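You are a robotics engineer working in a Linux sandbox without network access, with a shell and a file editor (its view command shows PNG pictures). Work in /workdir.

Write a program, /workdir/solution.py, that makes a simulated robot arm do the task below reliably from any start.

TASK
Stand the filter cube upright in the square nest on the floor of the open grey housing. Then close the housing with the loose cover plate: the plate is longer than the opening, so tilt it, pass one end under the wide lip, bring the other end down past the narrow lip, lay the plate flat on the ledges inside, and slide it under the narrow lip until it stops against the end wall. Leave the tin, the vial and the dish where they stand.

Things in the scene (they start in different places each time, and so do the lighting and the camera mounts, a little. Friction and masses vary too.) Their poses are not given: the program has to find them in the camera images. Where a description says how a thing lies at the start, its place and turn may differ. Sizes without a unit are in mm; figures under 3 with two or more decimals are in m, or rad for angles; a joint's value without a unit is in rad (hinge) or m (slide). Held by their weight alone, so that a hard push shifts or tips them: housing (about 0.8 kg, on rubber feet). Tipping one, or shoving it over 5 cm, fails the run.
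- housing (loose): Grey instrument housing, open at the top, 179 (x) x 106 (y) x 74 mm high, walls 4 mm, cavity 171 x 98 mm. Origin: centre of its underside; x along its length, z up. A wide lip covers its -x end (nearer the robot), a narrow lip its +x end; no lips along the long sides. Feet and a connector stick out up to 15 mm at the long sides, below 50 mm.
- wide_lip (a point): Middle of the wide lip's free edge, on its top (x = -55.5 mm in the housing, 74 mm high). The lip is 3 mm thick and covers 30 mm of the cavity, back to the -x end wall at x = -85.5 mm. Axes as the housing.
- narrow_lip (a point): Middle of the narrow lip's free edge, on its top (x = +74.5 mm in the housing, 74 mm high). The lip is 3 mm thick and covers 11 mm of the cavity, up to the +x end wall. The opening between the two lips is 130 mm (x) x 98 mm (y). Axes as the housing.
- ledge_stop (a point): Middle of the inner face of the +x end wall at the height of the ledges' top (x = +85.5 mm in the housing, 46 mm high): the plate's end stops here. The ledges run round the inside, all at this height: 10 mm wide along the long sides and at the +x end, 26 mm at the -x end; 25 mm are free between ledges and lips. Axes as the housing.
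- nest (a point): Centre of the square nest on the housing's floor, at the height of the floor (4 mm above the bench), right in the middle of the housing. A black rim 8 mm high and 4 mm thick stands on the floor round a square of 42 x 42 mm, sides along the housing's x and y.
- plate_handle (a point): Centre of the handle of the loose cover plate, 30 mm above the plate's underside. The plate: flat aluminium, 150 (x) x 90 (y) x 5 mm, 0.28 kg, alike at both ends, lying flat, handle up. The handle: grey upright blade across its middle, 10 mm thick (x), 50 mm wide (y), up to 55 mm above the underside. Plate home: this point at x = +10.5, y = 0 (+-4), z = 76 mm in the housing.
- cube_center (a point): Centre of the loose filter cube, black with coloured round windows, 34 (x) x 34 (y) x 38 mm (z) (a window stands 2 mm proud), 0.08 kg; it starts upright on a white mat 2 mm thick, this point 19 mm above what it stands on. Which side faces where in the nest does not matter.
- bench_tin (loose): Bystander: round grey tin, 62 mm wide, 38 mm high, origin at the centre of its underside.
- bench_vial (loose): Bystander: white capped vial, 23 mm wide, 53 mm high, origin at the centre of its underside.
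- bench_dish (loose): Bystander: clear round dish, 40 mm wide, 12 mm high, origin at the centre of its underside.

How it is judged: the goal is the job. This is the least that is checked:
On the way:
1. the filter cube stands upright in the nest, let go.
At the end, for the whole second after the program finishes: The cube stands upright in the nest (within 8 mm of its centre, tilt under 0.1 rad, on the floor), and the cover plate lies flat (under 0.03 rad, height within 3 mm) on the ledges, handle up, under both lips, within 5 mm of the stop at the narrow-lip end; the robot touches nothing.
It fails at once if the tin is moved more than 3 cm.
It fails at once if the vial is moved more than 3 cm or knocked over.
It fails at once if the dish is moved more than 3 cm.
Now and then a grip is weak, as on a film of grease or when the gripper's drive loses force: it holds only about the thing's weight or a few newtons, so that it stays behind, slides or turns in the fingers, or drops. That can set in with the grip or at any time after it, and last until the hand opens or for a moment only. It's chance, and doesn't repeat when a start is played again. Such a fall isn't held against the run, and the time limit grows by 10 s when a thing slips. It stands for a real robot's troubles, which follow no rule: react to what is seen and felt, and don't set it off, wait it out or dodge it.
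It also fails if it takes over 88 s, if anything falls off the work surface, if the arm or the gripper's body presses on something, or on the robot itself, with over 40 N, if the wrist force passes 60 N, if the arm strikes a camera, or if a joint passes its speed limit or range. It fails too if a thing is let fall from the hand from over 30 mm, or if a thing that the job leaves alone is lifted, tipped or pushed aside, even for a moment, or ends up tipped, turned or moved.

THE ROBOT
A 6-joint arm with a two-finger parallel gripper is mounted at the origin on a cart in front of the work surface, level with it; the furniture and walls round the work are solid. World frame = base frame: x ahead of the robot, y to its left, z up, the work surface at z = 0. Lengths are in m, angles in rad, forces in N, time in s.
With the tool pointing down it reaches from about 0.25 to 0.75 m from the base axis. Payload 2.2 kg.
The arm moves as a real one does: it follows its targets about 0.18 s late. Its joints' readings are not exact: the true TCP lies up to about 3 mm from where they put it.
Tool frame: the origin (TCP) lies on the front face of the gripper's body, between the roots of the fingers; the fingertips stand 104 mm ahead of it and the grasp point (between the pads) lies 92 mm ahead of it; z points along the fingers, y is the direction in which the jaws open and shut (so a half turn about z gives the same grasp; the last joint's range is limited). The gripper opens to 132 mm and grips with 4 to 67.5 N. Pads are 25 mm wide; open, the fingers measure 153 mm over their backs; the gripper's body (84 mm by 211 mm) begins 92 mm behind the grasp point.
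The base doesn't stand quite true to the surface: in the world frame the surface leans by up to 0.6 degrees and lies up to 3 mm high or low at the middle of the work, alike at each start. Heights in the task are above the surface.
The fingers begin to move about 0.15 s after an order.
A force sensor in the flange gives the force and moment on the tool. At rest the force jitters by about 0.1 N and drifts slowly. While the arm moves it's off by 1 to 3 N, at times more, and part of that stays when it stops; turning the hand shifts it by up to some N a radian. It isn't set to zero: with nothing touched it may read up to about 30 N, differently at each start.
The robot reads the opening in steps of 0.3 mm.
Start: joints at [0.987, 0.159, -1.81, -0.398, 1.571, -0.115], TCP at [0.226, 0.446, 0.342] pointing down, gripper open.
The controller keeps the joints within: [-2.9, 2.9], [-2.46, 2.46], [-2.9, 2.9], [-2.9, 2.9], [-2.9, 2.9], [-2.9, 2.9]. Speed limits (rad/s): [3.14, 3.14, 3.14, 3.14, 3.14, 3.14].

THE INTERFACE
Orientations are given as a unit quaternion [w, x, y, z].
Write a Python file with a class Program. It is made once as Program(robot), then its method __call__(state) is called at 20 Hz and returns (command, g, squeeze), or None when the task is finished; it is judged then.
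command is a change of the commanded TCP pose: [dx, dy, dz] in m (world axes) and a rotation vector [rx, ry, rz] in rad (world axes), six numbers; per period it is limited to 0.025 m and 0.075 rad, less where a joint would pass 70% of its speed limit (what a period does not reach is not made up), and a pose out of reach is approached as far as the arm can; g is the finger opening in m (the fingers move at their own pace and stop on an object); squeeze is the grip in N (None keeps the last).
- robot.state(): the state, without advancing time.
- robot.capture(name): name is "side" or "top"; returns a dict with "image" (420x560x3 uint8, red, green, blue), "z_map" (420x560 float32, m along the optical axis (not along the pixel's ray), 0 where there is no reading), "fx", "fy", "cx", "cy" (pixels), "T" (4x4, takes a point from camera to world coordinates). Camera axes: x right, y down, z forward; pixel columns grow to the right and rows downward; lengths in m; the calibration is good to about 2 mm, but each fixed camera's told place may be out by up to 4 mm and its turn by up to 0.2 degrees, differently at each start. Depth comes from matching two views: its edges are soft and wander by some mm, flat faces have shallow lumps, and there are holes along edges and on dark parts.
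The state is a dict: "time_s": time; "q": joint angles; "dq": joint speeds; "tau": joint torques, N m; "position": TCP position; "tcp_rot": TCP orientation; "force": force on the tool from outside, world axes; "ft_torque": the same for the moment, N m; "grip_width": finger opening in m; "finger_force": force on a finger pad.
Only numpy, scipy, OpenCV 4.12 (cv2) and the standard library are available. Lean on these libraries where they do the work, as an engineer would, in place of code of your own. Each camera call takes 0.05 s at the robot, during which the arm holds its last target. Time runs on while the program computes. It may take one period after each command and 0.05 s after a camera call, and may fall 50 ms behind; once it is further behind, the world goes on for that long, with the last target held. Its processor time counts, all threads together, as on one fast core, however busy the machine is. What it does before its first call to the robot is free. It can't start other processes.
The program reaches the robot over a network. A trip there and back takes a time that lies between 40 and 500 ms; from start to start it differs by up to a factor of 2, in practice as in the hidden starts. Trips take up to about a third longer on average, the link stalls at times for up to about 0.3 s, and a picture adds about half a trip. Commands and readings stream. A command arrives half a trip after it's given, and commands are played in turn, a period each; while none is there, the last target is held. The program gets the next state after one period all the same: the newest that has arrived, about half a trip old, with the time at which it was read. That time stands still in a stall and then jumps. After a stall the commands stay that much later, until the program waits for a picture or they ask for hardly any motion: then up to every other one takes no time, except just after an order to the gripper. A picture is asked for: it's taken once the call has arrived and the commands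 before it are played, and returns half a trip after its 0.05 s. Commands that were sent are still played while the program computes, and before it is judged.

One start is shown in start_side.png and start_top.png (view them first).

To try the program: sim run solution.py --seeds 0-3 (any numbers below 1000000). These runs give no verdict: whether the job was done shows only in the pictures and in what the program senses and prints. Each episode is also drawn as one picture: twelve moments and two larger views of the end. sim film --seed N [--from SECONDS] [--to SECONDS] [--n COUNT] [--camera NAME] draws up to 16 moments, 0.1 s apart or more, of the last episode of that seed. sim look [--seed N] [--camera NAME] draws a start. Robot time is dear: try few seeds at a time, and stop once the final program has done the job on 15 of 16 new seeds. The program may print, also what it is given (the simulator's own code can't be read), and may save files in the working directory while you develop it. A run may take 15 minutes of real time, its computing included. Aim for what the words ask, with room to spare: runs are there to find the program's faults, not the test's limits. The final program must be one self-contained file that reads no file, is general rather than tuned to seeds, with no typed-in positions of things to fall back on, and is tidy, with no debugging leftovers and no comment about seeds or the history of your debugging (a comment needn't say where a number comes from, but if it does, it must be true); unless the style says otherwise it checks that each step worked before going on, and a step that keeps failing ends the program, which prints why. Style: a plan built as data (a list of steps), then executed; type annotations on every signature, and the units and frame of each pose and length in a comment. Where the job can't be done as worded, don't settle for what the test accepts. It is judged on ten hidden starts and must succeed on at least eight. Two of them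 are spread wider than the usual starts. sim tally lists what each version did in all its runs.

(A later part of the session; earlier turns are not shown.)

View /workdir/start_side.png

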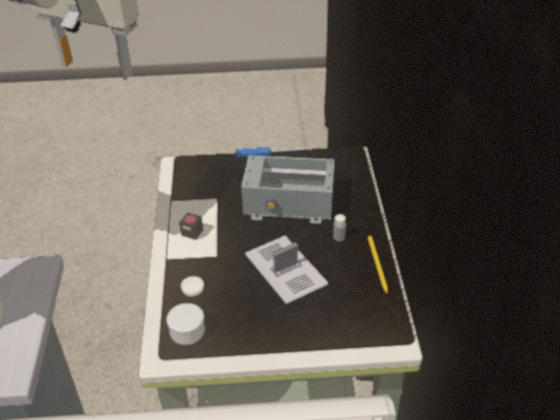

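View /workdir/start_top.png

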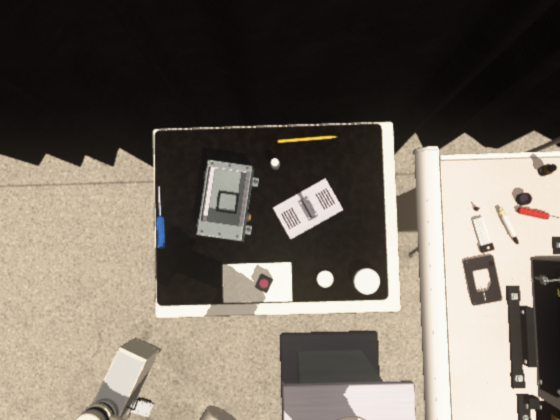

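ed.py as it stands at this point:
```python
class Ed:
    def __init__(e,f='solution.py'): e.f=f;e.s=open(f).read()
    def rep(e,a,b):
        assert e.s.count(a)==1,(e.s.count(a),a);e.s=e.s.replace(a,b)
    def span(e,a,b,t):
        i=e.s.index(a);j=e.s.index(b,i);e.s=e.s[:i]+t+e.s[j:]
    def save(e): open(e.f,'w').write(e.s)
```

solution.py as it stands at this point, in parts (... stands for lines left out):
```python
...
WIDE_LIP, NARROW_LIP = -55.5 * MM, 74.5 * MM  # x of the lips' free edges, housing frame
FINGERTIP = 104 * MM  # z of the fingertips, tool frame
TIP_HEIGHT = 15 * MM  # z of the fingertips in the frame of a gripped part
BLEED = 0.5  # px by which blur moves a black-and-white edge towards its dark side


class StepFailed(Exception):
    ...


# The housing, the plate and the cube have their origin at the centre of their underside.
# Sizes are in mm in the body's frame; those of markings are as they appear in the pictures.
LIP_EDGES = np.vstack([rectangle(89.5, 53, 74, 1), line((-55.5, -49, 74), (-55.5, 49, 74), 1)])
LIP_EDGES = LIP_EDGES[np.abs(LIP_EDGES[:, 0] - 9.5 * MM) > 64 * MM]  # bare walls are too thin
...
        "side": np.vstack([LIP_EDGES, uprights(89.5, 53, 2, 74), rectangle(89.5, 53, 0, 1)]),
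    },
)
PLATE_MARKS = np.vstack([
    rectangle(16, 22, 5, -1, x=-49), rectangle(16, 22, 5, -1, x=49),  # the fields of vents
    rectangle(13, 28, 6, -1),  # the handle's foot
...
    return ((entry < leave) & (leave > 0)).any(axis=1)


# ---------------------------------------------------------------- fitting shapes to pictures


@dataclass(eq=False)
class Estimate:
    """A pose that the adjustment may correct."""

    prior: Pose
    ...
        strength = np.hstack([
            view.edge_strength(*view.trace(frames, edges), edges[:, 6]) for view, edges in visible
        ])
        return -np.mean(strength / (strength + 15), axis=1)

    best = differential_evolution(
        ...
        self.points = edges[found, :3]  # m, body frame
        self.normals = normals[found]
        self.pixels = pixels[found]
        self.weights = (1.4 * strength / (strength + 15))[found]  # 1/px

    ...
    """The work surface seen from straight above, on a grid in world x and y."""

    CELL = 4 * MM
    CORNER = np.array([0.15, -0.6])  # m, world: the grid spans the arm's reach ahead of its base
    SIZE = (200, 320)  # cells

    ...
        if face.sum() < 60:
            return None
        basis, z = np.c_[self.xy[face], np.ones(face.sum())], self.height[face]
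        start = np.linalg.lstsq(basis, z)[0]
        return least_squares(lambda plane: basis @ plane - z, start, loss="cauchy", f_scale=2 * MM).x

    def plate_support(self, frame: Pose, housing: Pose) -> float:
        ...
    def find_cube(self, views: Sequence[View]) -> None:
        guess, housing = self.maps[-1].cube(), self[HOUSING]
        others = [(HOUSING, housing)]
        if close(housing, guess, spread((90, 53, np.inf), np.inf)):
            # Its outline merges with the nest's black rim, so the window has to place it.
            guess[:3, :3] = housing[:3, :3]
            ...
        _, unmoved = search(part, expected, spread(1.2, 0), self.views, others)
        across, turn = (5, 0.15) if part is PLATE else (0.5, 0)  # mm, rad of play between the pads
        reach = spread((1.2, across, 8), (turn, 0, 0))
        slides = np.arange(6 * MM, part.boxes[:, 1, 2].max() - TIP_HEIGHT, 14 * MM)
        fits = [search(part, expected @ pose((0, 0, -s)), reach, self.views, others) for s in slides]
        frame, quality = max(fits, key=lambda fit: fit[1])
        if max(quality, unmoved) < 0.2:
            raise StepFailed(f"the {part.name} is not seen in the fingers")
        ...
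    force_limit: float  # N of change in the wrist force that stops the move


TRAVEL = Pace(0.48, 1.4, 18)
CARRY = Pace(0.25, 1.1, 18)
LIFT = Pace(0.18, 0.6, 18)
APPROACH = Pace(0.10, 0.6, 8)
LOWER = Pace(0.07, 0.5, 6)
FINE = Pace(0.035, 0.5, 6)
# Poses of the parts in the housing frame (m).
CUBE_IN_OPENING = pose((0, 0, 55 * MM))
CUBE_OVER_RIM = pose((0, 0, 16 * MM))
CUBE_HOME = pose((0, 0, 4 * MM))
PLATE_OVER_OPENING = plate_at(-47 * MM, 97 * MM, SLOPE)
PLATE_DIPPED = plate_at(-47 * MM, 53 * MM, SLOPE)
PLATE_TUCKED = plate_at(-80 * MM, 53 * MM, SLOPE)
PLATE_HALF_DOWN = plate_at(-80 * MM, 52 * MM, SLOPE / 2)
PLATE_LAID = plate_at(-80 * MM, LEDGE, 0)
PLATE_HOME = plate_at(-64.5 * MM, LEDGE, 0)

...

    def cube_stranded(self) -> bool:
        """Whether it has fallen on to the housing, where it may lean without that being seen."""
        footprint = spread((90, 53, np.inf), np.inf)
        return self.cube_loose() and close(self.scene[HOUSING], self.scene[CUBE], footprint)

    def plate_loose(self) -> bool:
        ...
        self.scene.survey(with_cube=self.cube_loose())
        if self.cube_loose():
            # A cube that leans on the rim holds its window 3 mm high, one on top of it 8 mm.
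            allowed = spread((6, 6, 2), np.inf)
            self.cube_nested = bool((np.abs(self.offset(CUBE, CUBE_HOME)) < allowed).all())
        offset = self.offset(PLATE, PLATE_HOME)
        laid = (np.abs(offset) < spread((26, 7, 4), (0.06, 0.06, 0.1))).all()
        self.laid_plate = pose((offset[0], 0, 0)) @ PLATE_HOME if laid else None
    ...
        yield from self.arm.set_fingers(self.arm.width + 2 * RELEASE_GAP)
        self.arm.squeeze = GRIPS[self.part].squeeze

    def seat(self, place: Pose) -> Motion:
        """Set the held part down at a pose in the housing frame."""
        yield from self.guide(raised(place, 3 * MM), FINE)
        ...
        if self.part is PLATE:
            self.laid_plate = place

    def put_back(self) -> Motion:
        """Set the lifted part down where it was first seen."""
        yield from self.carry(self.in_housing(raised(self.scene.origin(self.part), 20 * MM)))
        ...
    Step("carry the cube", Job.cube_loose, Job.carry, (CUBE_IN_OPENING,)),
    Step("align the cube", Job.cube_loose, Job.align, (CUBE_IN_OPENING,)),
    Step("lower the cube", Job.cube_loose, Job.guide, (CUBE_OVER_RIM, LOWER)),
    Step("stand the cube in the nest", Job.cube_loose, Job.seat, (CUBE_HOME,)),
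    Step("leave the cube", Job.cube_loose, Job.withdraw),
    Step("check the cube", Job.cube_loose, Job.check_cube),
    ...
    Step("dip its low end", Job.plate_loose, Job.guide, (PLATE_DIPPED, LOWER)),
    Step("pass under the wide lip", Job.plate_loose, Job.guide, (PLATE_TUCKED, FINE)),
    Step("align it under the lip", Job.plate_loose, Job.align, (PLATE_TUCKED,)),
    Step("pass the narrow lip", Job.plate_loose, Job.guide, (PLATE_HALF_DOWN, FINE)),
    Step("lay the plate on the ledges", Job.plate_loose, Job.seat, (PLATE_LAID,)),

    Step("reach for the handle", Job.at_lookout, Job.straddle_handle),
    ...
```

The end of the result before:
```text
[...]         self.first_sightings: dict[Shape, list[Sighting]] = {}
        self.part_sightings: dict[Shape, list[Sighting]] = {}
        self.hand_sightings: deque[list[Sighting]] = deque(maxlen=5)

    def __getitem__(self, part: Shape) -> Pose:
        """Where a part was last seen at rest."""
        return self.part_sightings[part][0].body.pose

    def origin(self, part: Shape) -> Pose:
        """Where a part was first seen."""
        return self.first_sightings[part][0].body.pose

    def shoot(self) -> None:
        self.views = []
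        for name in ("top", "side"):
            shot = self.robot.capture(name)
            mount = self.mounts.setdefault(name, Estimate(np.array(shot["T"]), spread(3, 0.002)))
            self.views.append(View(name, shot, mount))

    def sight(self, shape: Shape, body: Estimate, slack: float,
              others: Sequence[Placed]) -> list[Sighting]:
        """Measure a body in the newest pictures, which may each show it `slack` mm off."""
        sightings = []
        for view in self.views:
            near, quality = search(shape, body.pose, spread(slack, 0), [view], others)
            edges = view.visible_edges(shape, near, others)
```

```bash
cd /workdir; python3 - <<'E'
from ed import Ed
e=Ed()
e.span("            allowed = spread((6, 6, 2)","        offset = self.offset(PLATE","""            x, y, z = self.offset(CUBE, CUBE_HOME)[:3]  # m, housing axes
            self.cube_nested = bool(max(abs(x), abs(y), -z) < 6 * MM and z < 2 * MM)
""")
e.rep("Pace(0.48, 1.4, 18)","Pace(0.56, 1.6, 18)");e.rep("APPROACH = Pace(0.10,","APPROACH = Pace(0.12,")
e.rep("PLATE_HALF_DOWN = plate_at(-80 * MM, 52 * MM, SLOPE / 2)\n","PLATE_LEVELLED = plate_at(-80 * MM, LEDGE + 3 * MM, 0)\n")
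e.rep("(PLATE_HALF_DOWN, FINE)","(PLATE_LEVELLED, FINE)");e.rep('"pass the narrow lip"','"level it past the narrow lip"')
e.rep("CUBE_HOME = pose","CUBE_INSIDE_RIM = pose((0, 0, 7 * MM))\nCUBE_HOME = pose")
e.span("    def seat(self","    def put_back",'''    def seat(self) -> Motion:
        """Set down the part, which is held just above its place."""
        yield from self.let_down(7 * MM, 6 * MM)
        if self.part is PLATE:
            self.laid_plate = PLATE_LAID

''')
e.rep('''    Step("stand the cube in the nest", Job.cube_loose, Job.seat, (CUBE_HOME,)),''','''    Step("enter the nest", Job.cube_loose, Job.guide, (CUBE_INSIDE_RIM, FINE)),
    Step("stand the cube in the nest", Job.cube_loose, Job.seat),''')
e.rep("Job.seat, (PLATE_LAID,))","Job.seat)")
e.rep("TRIES = 3","TRIES = 4")
e.rep("# Sizes are in mm in the body's frame; those of markings are as they appear in the pictures.","# Sizes are in mm in the body's frame; markings and casing are as they appear in the pictures.")
e.rep("the grid spans the arm's reach ahead of its base","the grid covers the area ahead of the base")
e.rep("""        start = np.linalg.lstsq(basis, z)[0]
        return least_squares(lambda plane: basis @ plane - z, start, loss="cauchy", f_scale=2 * MM).x""","""        start = np.linalg.lstsq(basis, z)[0]
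        return least_squares(lambda p: basis @ p - z, start, loss="cauchy", f_scale=2 * MM).x""")
e.rep("BLEED = 0.5  # px by which blur moves a black-and-white edge towards its dark side\n","")
e.rep("fitting shapes to pictures\n\n","fitting shapes to pictures\n\nBLEED = 0.5  # px by which blur moves a black-and-white edge towards its dark side\nFAIR_EDGE = 15  # grey levels per px at which an edge counts half\n\n")
e.s=e.s.replace("strength + 15","strength + FAIR_EDGE")
e.rep("        fits = [search(part, expected @ pose((0, 0, -s)), reach, self.views, others) for s in slides]\n","        guesses = [expected @ pose((0, 0, -slide)) for slide in slides]\n        fits = [search(part, guess, reach, self.views, others) for guess in guesses]\n")
e.rep("TIP_HEIGHT, 14 * MM)\n","TIP_HEIGHT, 14 * MM)  # m, part's -z\n")
e.rep("close(housing, guess, spread((90, 53, np.inf), np.inf))","close(housing, guess, FOOTPRINT)")
e.rep("        footprint = spread((90, 53, np.inf), np.inf)\n","");e.rep("self.scene[CUBE], footprint","self.scene[CUBE], FOOTPRINT")
e.rep("PLATE_MARKS = np","FOOTPRINT = spread((90, 53, np.inf), np.inf)  # limits of poses in or on the housing, in its frame\nPLATE_MARKS = np")
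e.save()
E
awk 'length>100{print FILENAME": "FNR}' solution.py; sed -n '/^# -* the arm/,$p' solution.py | head -c 29500
```

```bash
cd /workdir; sim run solution.py --seeds 200-203
```

```text
# ---------------------------------------------------------------- the arm

PERIOD = 0.05  # s
LIGHT_SQUEEZE = 6.0  # N: a part slides in such a grip before a contact can grow hard
LEVER = np.array([1, 1, 1, 0.15, 0.15, 0.15])  # m at the held part per m or rad at the TCP


@dataclass(frozen=True)
class Pace:
    speed: float  # m/s at the peak
    yaw_rate: float  # rad/s at the peak; tilting takes twice as long
    force_limit: float  # N of change in the wrist force that stops the move


TRAVEL = Pace(0.56, 1.6, 18)
CARRY = Pace(0.25, 1.1, 18)
LIFT = Pace(0.18, 0.6, 18)
APPROACH = Pace(0.12, 0.6, 8)
LOWER = Pace(0.07, 0.5, 6)
FINE = Pace(0.035, 0.5, 6)


class Arm:
    """Guarded motions of the TCP. Poses are in the world frame as the cameras see it."""

    def __init__(self, state: dict[str, Any]) -> None:
        self.states = deque([state], maxlen=5)
        self.target = self.reading  # the commanded pose, in terms of the arm's readings
        self.error = np.zeros(6)  # m, rad, world: from the TCP as seen to the TCP as read
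        self.opening = float(state["grip_width"])  # m, commanded
        self.squeeze = LIGHT_SQUEEZE
        self.held_width: Optional[float] = None  # m between the pads while something is held

    @property
    def reading(self) -> Pose:
        state = self.states[-1]
        turn = Rotation.from_quat(state["tcp_rot"], scalar_first=True)
        return pose(state["position"], turn.as_rotvec())

    @property
    def tcp(self) -> Pose:
        return displaced(self.reading, -self.error)

    @property
    def goal(self) -> Pose:
        """The pose to which the TCP was last sent."""
        return displaced(self.target, -self.error)

    @property
    def width(self) -> float:
        return float(self.states[-1]["grip_width"])

    @property
    def holding(self) -> bool:
        return self.held_width is not None and self.width > self.held_width - 4 * MM

    def force(self, count: int) -> Array:
        """Mean of the newest wrist force readings (N, world axes)."""
        return np.mean([state["force"] for state in self.states][-count:], axis=0)

    def command(self, target: Pose) -> Command:
        change, self.target = difference(self.target, target), target
        return change, self.opening, self.squeeze

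    def wait_until_still(self, key: str = "position", tolerance: float = 0.3 * MM) -> Motion:
        """Wait out the delay of the last command, then until a reading (m) stops changing."""
        start = self.states[-1]["time_s"]
        for period in range(round(3 / PERIOD)):
            yield self.command(self.target)
            first, last = self.states[0]["time_s"], self.states[-1]["time_s"]
            fresh = period >= 10 and last > start + 0.55 and last > first + 0.14
            if fresh and np.ptp([state[key] for state in self.states], axis=0).max() < tolerance:
                return

    def check_grip(self) -> Motion:
        if self.held_width is not None and not self.holding:
            if self.target[2, 3] < self.reading[2, 3] - 2 * MM:  # do not come down on top of it
                yield from self.halt()
            raise StepFailed("the part slipped out of the fingers")

    def halt(self, retreat: ArrayLike = 0) -> Motion:
        """Take back the commands that ran ahead of the arm, and `retreat` (m, rad, world) more."""
        start, change = self.target, difference(self.target, self.reading) + retreat
        count = 1 + int(np.max(np.abs(change) / spread(12, 0.025)))
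        for share in np.arange(1, count + 1) / count:
            yield self.command(displaced(start, share * change))

    def sweep(self, change: Array, pace: Pace) -> Motion:
        """Move the target by `change` (m, rad, world), starting and stopping smoothly."""
        start = self.target
        speeds = np.minimum(pace.speed, (np.inf, np.inf, 0.25))
        rates = np.r_[speeds, np.multiply(pace.yaw_rate, (0.5, 0.5, 1))]
        count = max(4, int(np.ceil(1.5 * np.linalg.norm(change / rates) / PERIOD)))
        for time in np.arange(1, count + 1) / count:
            yield self.command(displaced(start, time * time * (3 - 2 * time) * change))

    def glide(self, goal: Pose, pace: Pace, settle: bool = False) -> Motion:
        """Send the TCP along a line to a pose, watching the grip and the wrist force."""
        change, rest = difference(self.target, displaced(goal, self.error)), self.force(3)
        for command in chain(self.sweep(change, pace), self.wait_until_still() if settle else ()):
            yield command
            yield from self.check_grip()
            if np.linalg.norm(self.force(2) - rest) > pace.force_limit:
                yield from self.halt(-change * 3 * MM / max(np.linalg.norm(change * LEVER), MM))
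                raise StepFailed("the hand met something on its way")

    def resync(self) -> float:
        """At rest, write off motion that the controller left out; returns how much (m)."""
        miss = float(np.linalg.norm(difference(self.target, self.reading) * LEVER))
        if miss < 3.5 * MM:  # joint friction alone leaves up to this
            return 0.0
        self.target = self.reading
        return miss

    def move(self, goal: Pose, pace: Pace, shortfall: float = 0) -> Motion:
        """Bring the TCP to rest at a pose, or within `shortfall` (m) if that is out of reach."""
        for _ in range(3):
            yield from self.glide(goal, pace, settle=True)
            if self.resync() <= shortfall:
                return
        raise StepFailed("the arm cannot reach the pose")

    def feel(self, travel: Array, speed: float, threshold: float) -> Motion:
        """Creep (m/s) by up to `travel` (m, world); returns whether a force (N) opposed it."""
        start, rest, length = self.target, self.force(4), np.linalg.norm(travel)
        for distance in np.arange(0, length + 0.6 * speed, speed * PERIOD):
            yield self.command(pose(travel * min(distance / length, 1)) @ start)
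            yield from self.check_grip()
            if (rest - self.force(2)) @ travel / length > threshold:
                yield from self.halt()
                return True
        return False

    def set_fingers(self, opening: float) -> Motion:
        """Move the fingers to an opening (m), or until they stop on something."""
        self.opening, self.held_width = opening, None
        before = self.width
        for _ in range(3):
            yield from self.wait_until_still("grip_width", 0.4 * MM)
            if abs(self.width - before) > 2 * MM or abs(self.width - opening) < 2 * MM:
                return
        raise StepFailed("the fingers do not move")


# ---------------------------------------------------------------- the job


@dataclass(frozen=True)
class Grip:
    """How a part is gripped and carried."""

    turns: int  # how many equal turns about the part's z leave it as good as unchanged
    width: float  # m between the pads, along the part's x
    opening: float  # m, to get round it
    weight: float  # N
    squeeze: float  # N: several times its weight, yet it slides before the wrist is overloaded
    carry_height: float  # m of its underside above the bench: clears the housing if it slides


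GRIPS = {
    CUBE: Grip(4, width=34 * MM, opening=56 * MM, weight=0.8, squeeze=9, carry_height=100 * MM),
    PLATE: Grip(2, width=10 * MM, opening=36 * MM, weight=2.8, squeeze=15, carry_height=115 * MM),
}
RELEASE_GAP = 6 * MM  # between each pad and a part that has been let go
HOVER = pose((0, 0, -85 * MM))  # TCP before and after a grasp, in the tool frame of the grasp
EASY_TURN = 0.9  # rad from the TCP's bearing to tool x; a quarter turn is free to either side

SLOPE = 0.235  # rad: keeps the plate above the narrow lip while its low end is under the wide one


def plate_at(x: float, z: float, slope: float) -> Pose:
    """Plate in the housing frame: lower edge of its -x end at x, z (m), rising by `slope` (rad)."""
    return pose((x, 0, z), (0, -slope, 0)) @ pose((75 * MM, 0, 0))


# Poses of the parts in the housing frame (m).
CUBE_IN_OPENING = pose((0, 0, 55 * MM))
CUBE_OVER_RIM = pose((0, 0, 16 * MM))
CUBE_INSIDE_RIM = pose((0, 0, 7 * MM))
CUBE_HOME = pose((0, 0, 4 * MM))
PLATE_OVER_OPENING = plate_at(-47 * MM, 97 * MM, SLOPE)
PLATE_DIPPED = plate_at(-47 * MM, 53 * MM, SLOPE)
PLATE_TUCKED = plate_at(-80 * MM, 53 * MM, SLOPE)
PLATE_LEVELLED = plate_at(-80 * MM, LEDGE + 3 * MM, 0)
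PLATE_LAID = plate_at(-80 * MM, LEDGE, 0)
PLATE_HOME = plate_at(-64.5 * MM, LEDGE, 0)


def equivalents(part: Shape, frame: Pose) -> list[Pose]:
    turns = GRIPS[part].turns
    return [frame @ pose(turn=(0, 0, 2 * np.pi * i / turns)) for i in range(turns)]


def wrist_strain(tcp: Pose) -> float:
    """How far (rad) a TCP pose turns the last joint from where it has room both ways."""
    turn = heading(tcp) - np.arctan2(tcp[1, 3], tcp[0, 3]) - EASY_TURN
    return float(np.arccos(np.cos(turn)))


def grasp_of(frame: Pose) -> Pose:
    """TCP pose with the jaws along a part's x axis and the fingers pointing down around it."""
    jaws = frame[:3, 0]
    across = np.cross(jaws, (0, 0, -1))
    across /= np.linalg.norm(across)
    pads = frame @ pose((0, 0, TIP_HEIGHT + 12 * MM))
    pads[:3, :3] = np.c_[across, jaws, np.cross(across, jaws)]
    return pads @ pose((0, 0, 12 * MM - FINGERTIP))


class Job:
    """The actions and tests of which PLAN is made. An action raises StepFailed if it fails."""

    def __init__(self, robot: Any) -> None:
        self.arm = Arm(robot.state())
        self.scene = Scene(robot)
        self.lookout = self.arm.tcp  # the starting pose, clear of both cameras' view
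        self.part = CUBE  # the part being handled
        self.in_hand = np.eye(4)  # its pose in the tool frame
        self.cube_nested = False  # whether it has been seen upright in the nest
        self.laid_plate: Optional[Pose] = None  # housing frame, once it lies on the ledges

    # Tests

    def always(self) -> bool:
        return True

    def cube_loose(self) -> bool:
        return not self.cube_nested

    def cube_stranded(self) -> bool:
        """Whether it has fallen on to the housing, where it may lean without that being seen."""
        return self.cube_loose() and close(self.scene[HOUSING], self.scene[CUBE], FOOTPRINT)

    def plate_loose(self) -> bool:
        return self.laid_plate is None

    def at_lookout(self) -> bool:
        return close(self.lookout, self.arm.goal, spread(20, 0.2))

    def in_housing(self, frame: Pose) -> Pose:
        """A world pose in the housing frame."""
        return inverse(self.scene[HOUSING]) @ frame

    def offset(self, part: Shape, home: Pose) -> Array:
        """How far (m, rad, housing axes) a part was seen from a pose in the housing frame."""
        seen = max(equivalents(part, self.in_housing(self.scene[part])), key=lambda f: f[0, 0])
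        return difference(home, seen)

    def result(self) -> str:
        cube = np.linalg.norm(self.offset(CUBE, CUBE_HOME)[:2]) / MM  # mm
        plate = max(0, -self.offset(PLATE, PLATE_HOME)[0]) / MM  # mm
        return f"cube seen {cube:.1f} mm from the nest's centre, plate {plate:.1f} mm from its stop"

    # Looking

    def survey(self) -> Motion:
        """Clear the cameras' view, find the parts and note how far the job has got."""
        if not self.at_lookout():
            yield from self.arm.glide(self.lookout, TRAVEL)
        self.scene.survey(with_cube=self.cube_loose())
        if self.cube_loose():
            # A cube that leans on the rim holds its window 3 mm high, one on top of it 8 mm.
            x, y, z = self.offset(CUBE, CUBE_HOME)[:3]  # m, housing axes
            self.cube_nested = bool(max(abs(x), abs(y), -z) < 6 * MM and z < 2 * MM)
        offset = self.offset(PLATE, PLATE_HOME)
        laid = (np.abs(offset) < spread((26, 7, 4), (0.06, 0.06, 0.1))).all()
        self.laid_plate = pose((offset[0], 0, 0)) @ PLATE_HOME if laid else None

    def check_cube(self) -> Motion:
        yield from self.survey()
        if self.cube_loose():
            raise StepFailed("the cube is not upright in the nest")

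    def check_plate(self) -> Motion:
        yield from self.survey()
        if self.plate_loose() or self.offset(PLATE, PLATE_HOME)[0] < -2.5 * MM:
            raise StepFailed("the plate is not flat on the ledges and against the stop")

    def sight_hand(self) -> None:
        self.arm.error = self.scene.sight_hand(self.arm.reading, self.arm.width)

    def align(self, place: Pose) -> Motion:
        """Look at the hand and the held part, and correct it to a pose in the housing frame."""
        self.sight_hand()
        tcp = self.arm.tcp
        seen = self.scene.sight_held(self.part, tcp @ self.in_hand, robot_at(tcp, self.arm.width))
        if seen is not None:
            print(f"the {self.part.name} has shifted in the fingers; allowing for it")
            self.in_hand = inverse(tcp) @ seen
            yield from self.guide(place, FINE)

    # Handling

    def holding_at(self, place: Pose) -> Pose:
        """TCP pose that holds the part at a pose in the housing frame, or a half turn from it."""
        frame = self.scene[HOUSING] @ place
        choices = [frame @ pose(turn=(0, 0, turn)) @ inverse(self.in_hand) for turn in (0, np.pi)]
        return min(choices, key=wrist_strain)

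    def finger_room(self, frame: Pose) -> float:
        """Gap (m) between the open fingers round the part at a pose and their surroundings."""
        bench, housing = self.scene.maps[-1], self.scene[HOUSING]
        gap = GRIPS[self.part].opening / MM / 2 + 10.5  # mm
        backs = np.mgrid[-12:13:12, -gap:gap:2j, 2:105:3].reshape(3, -1).T * MM  # m, tool frame
        backs = transform(grasp_of(frame), backs)
        itself = bench.covered(frame, *(self.part.boxes[0, 1, :2] + 24 * MM))
        things = (bench.height > 20 * MM) & ~itself & ~bench.covered(housing, 100 * MM, 64 * MM)
        gaps = cdist(backs, np.c_[bench.xy[things], bench.height[things]])
        return float(gaps.min(initial=distance_to(HOUSING, housing, backs).min()))

    def grasp(self, part: Shape) -> Motion:
        """Hover over a part, tie the cameras to the arm there, and close the fingers on it."""
        self.part, grip = part, GRIPS[part]
        frames = equivalents(part, self.scene[part])
        easy = sorted(range(grip.turns), key=lambda i: wrist_strain(grasp_of(frames[i])))
        choice = max(easy[:grip.turns // 2], key=lambda i: min(self.finger_room(frames[i]), 8 * MM))
        if self.finger_room(frames[choice]) < MM or frames[choice][2, 2] < np.cos(0.7):
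            raise StepFailed(f"the fingers cannot get at the {part.name}")
        self.arm.opening, self.arm.squeeze = grip.opening, grip.squeeze
        yield from self.arm.move(grasp_of(frames[choice]) @ HOVER, TRAVEL, 25 * MM)
        self.sight_hand()
        frame = equivalents(part, self.scene[part])[choice]
        yield from self.arm.move(grasp_of(frame), APPROACH)
        yield from self.arm.set_fingers(0)
        if abs(self.arm.width - grip.width) > 4 * MM:
            raise StepFailed(f"the fingers closed to {self.arm.width / MM:.0f} mm")
        self.arm.held_width = grip.width
        # The jaws centre the part and square it to the pads; the rest of its pose stays.
        seen = inverse(self.arm.tcp) @ frame  # tool frame
        squaring = Rotation.align_vectors([0, 1, 0], seen[:3, 0])[0].as_rotvec()
        self.in_hand = displaced(seen, np.r_[0, -seen[1, 3], 0, squaring])

    def draw_out(self) -> Motion:
        """If the held plate leans with an end under a lip, draw it out so it can be lifted."""
        plate = self.in_housing(self.arm.tcp @ self.in_hand)
        uphill = plate[:3, 0] * np.copysign(1, plate[2, 0])  # housing axes
        x, y, z = plate[:3, 3] - 75 * MM * uphill  # m, housing frame: the low end
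        under = max(WIDE_LIP - x, x - NARROW_LIP) + 8 * MM
        if abs(x) < 90 * MM and abs(y) < 20 * MM and z < 70 * MM and under > 0:
            shift = self.scene[HOUSING][:3, :3] @ uphill * under  # m, world
            slow = replace(FINE, force_limit=CARRY.force_limit)
            yield from self.arm.glide(raised(self.arm.goal, 4 * MM), slow)
            yield from self.arm.move(pose(shift) @ self.arm.goal, slow)

    def at_carry_height(self, tcp: Pose) -> Pose:
        """A TCP pose raised until the held part clears everything on the bench."""
        return raised(tcp, max(GRIPS[self.part].carry_height - (tcp @ self.in_hand)[2, 3], 0))

    def lift(self) -> Motion:
        yield from self.arm.move(self.at_carry_height(self.arm.goal), LIFT, 25 * MM)

    def pick_up(self) -> Motion:
        """Lift the grasped part, provided that the fingers are felt to press on it."""
        self.check_squeeze()
        yield from self.lift()
        self.check_squeeze()

    def check_squeeze(self) -> None:
        if max(state["finger_force"] for state in self.arm.states) < GRIPS[self.part].weight:
            raise StepFailed(f"the grip is too weak to carry the {self.part.name}")

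    def carry(self, place: Pose) -> Motion:
        """Carry the lifted part over to a pose in the housing frame, and down to it."""
        goal = self.holding_at(place)
        above = self.at_carry_height(goal)
        if above[2, 3] > goal[2, 3] + 5 * MM:
            yield from self.arm.glide(above, CARRY)
            yield from self.arm.move(goal, APPROACH)
        else:
            yield from self.arm.move(goal, CARRY)

    def guide(self, place: Pose, pace: Pace) -> Motion:
        """Move the held part straight to a pose in the housing frame; it must touch nothing."""
        # Joint friction leaves the arm beside its target much alike from one stop to the next.
        aside = difference(self.arm.target, self.arm.reading) * (1, 1, 0, 1, 1, 0)  # m, rad, world
        yield from self.arm.move(displaced(self.holding_at(place), -aside), pace)

    def let_down(self, depth: float, speed: float) -> Motion:
        """Lower the held part (m/s) until it bears, by `depth` (m) at most, and let go."""
        self.arm.squeeze = LIGHT_SQUEEZE
        yield from self.arm.feel(np.array([0, 0, -depth]), speed, 2.5)
        yield from self.arm.set_fingers(self.arm.width + 2 * RELEASE_GAP)
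        self.arm.squeeze = GRIPS[self.part].squeeze

    def seat(self) -> Motion:
        """Set down the part, which is held just above its place."""
        yield from self.let_down(7 * MM, 6 * MM)
        if self.part is PLATE:
            self.laid_plate = PLATE_LAID

    def put_back(self) -> Motion:
        """Set the lifted part down where it was first seen."""
        yield from self.carry(self.in_housing(raised(self.scene.origin(self.part), 20 * MM)))
        yield from self.let_down(25 * MM, 15 * MM)

    def withdraw(self) -> Motion:
        yield from self.arm.glide(self.arm.goal @ HOVER, LIFT)

    def straddle_handle(self) -> Motion:
        """Bring the open fingers down round the handle of the plate on the ledges."""
        self.part, self.in_hand = PLATE, inverse(grasp_of(np.eye(4)))
        self.arm.opening = GRIPS[PLATE].width + 2 * RELEASE_GAP
        self.arm.squeeze = GRIPS[PLATE].squeeze
        yield from self.arm.move(self.holding_at(self.laid_plate) @ HOVER, TRAVEL)
        yield from self.guide(self.laid_plate, APPROACH)

    def push_plate_home(self) -> Motion:
        """Push the handle with one open finger until the plate is felt to meet the end wall."""
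        gap = (self.arm.width - GRIPS[PLATE].width) / 2  # m between the pad and the handle
        run_up = 3 * MM  # crept before the expected stop
        along = self.scene[HOUSING][:3, 0]
        yield from self.arm.move(self.holding_at(pose((gap - run_up, 0, 0)) @ PLATE_HOME), FINE)
        stopped = yield from self.arm.feel((run_up + 5 * MM) * along, 2.5 * MM, 3)
        yield from self.arm.glide(pose(-gap * along) @ self.arm.goal, CARRY)
        self.arm.opening = GRIPS[PLATE].opening
        if not stopped:
            raise StepFailed("the plate did not meet the end wall")

    def recover(self) -> Motion:
        """After a failed step: set down whatever is held and take the open hand clear."""
        if self.at_lookout():
            return
        yield from self.arm.wait_until_still()
        self.arm.resync()
        x, y, z = self.in_housing(self.arm.tcp @ self.in_hand)[:3, 3]  # m, housing frame
        if not self.arm.holding:
            yield from self.arm.set_fingers(GRIPS[self.part].width + 2 * RELEASE_GAP)
        elif abs(x) < 40 * MM and abs(y) < 15 * MM:
            floor = LEDGE if self.part is PLATE else CUBE_HOME[2, 3]  # m, housing frame
            yield from self.let_down(max(z - floor, 0) + 3 * MM, 15 * MM)
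        else:
            yield from self.lift()
            yield from self.put_back()
        if self.arm.goal[2, 3] - FINGERTIP < 140 * MM:  # else the fingers are above everything
            yield from self.withdraw()


@dataclass(frozen=True)
class Step:
    name: str
    needed: Callable[[Job], bool]  # the step is skipped unless this holds
    action: Callable[..., Motion]
    arguments: tuple = ()


PLAN = [
    Step("find the parts", Job.always, Job.survey),

    Step("grasp the fallen cube", Job.cube_stranded, Job.grasp, (CUBE,)),
    Step("lift the fallen cube", Job.cube_stranded, Job.pick_up),
    Step("stand it back on its mat", Job.cube_stranded, Job.put_back),
    Step("leave the mat", Job.cube_stranded, Job.withdraw),
    Step("find the cube again", Job.cube_stranded, Job.survey),

    Step("grasp the cube", Job.cube_loose, Job.grasp, (CUBE,)),
    Step("lift the cube", Job.cube_loose, Job.pick_up),
    Step("carry the cube", Job.cube_loose, Job.carry, (CUBE_IN_OPENING,)),
    Step("align the cube", Job.cube_loose, Job.align, (CUBE_IN_OPENING,)),
    Step("lower the cube", Job.cube_loose, Job.guide, (CUBE_OVER_RIM, LOWER)),
    Step("enter the nest", Job.cube_loose, Job.guide, (CUBE_INSIDE_RIM, FINE)),
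    Step("stand the cube in the nest", Job.cube_loose, Job.seat),
    Step("leave the cube", Job.cube_loose, Job.withdraw),
    Step("check the cube", Job.cube_loose, Job.check_cube),

    Step("grasp the plate", Job.plate_loose, Job.grasp, (PLATE,)),
    Step("free the plate", Job.plate_loose, Job.draw_out),
    Step("lift the plate", Job.plate_loose, Job.pick_up),
    Step("carry and tilt the plate", Job.plate_loose, Job.carry, (PLATE_OVER_OPENING,)),
    Step("align the plate", Job.plate_loose, Job.align, (PLATE_OVER_OPENING,)),
    Step("dip its low end", Job.plate_loose, Job.guide, (PLATE_DIPPED, LOWER)),
    Step("pass under the wide lip", Job.plate_loose, Job.guide, (PLATE_TUCKED, FINE)),
    Step("align it under the lip", Job.plate_loose, Job.align, (PLATE_TUCKED,)),
    Step("level it past the narrow lip", Job.plate_loose, Job.guide, (PLATE_LEVELLED, FINE)),
    Step("lay the plate on the ledges", Job.plate_loose, Job.seat),

    Step("reach for the handle", Job.at_lookout, Job.straddle_handle),
    Step("slide the plate to the stop", Job.always, Job.push_plate_home),
    Step("leave the plate", Job.always, Job.withdraw),
    Step("check the plate", Job.always, Job.check_plate),
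]
TRIES = 4  # failures of one step that end the program


class Program:
    """Executes PLAN. After a failure it recovers and starts over, skipping what is done."""

    def __init__(self, robot: Any) -> None:
        self.job = Job(robot)
        self.commands = self.execute(PLAN)

    def __call__(self, state: dict[str, Any]) -> Optional[Command]:
        self.job.arm.states.append(state)
        return next(self.commands, None)

    def execute(self, plan: Sequence[Step]) -> Motion:
        recovery = Step("recover", Job.always, Job.recover)
        failures: Counter[str] = Counter()
        pending = deque(plan)
        while pending:
            step = pending.popleft()
            try:
                if step.needed(self.job):
                    yield from step.action(self.job, *step.arguments)
            except StepFailed as reason:
                failures[step.name] += 1
                print(f"'{step.name}' failed: {reason}")
                if failures[step.name] == TRIES:
                    print(f"giving up: '{step.name}' failed {TRIES} times")
                    return
                pending = deque([recovery, *plan])
        print(f"done: {self.job.result()}")
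```

```text
seed 200: ran (46.02 s, 1.51 s of it while the program computed)
  peaks (forces smoothed over 0.04 s; joint_speed as a share of its limit): {'wrist_N': 11.26, 'joint_speed': 0.46}
  printed:
    done: cube seen 3.2 mm from the nest's centre, plate 0.0 mm from its stop
seed 201: ran (50.43 s, 1.45 s of it while the program computed)
  peaks (forces smoothed over 0.04 s; joint_speed as a share of its limit): {'wrist_N': 14.43, 'joint_speed': 0.49}
  printed:
    done: cube seen 1.9 mm from the nest's centre, plate 0.4 mm from its stop
seed 202: ran (52.19 s, 1.19 s of it while the program computed)
  peaks (forces smoothed over 0.04 s; joint_speed as a share of its limit): {'wrist_N': 12.14, 'joint_speed': 0.45}
  printed:
    done: cube seen 2.2 mm from the nest's centre, plate 0.0 mm from its stop
seed 203: ran (48.48 s, 1.23 s of it while the program computed)
  peaks (forces smoothed over 0.04 s; joint_speed as a share of its limit): {'wrist_N': 12.91, 'joint_speed': 0.5}
  printed:
    done: cube seen 1.5 mm from the nest's centre, plate 0.0 mm from its stop
seed 200 drawn, picture: /workdir/pics/film_61_200.png
seed 201 drawn, picture: /workdir/pics/film_61_201.png
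seed 202 drawn, picture: /workdir/pics/film_61_202.png
seed 203 drawn, picture: /workdir/pics/film_61_203.png
4 run
```

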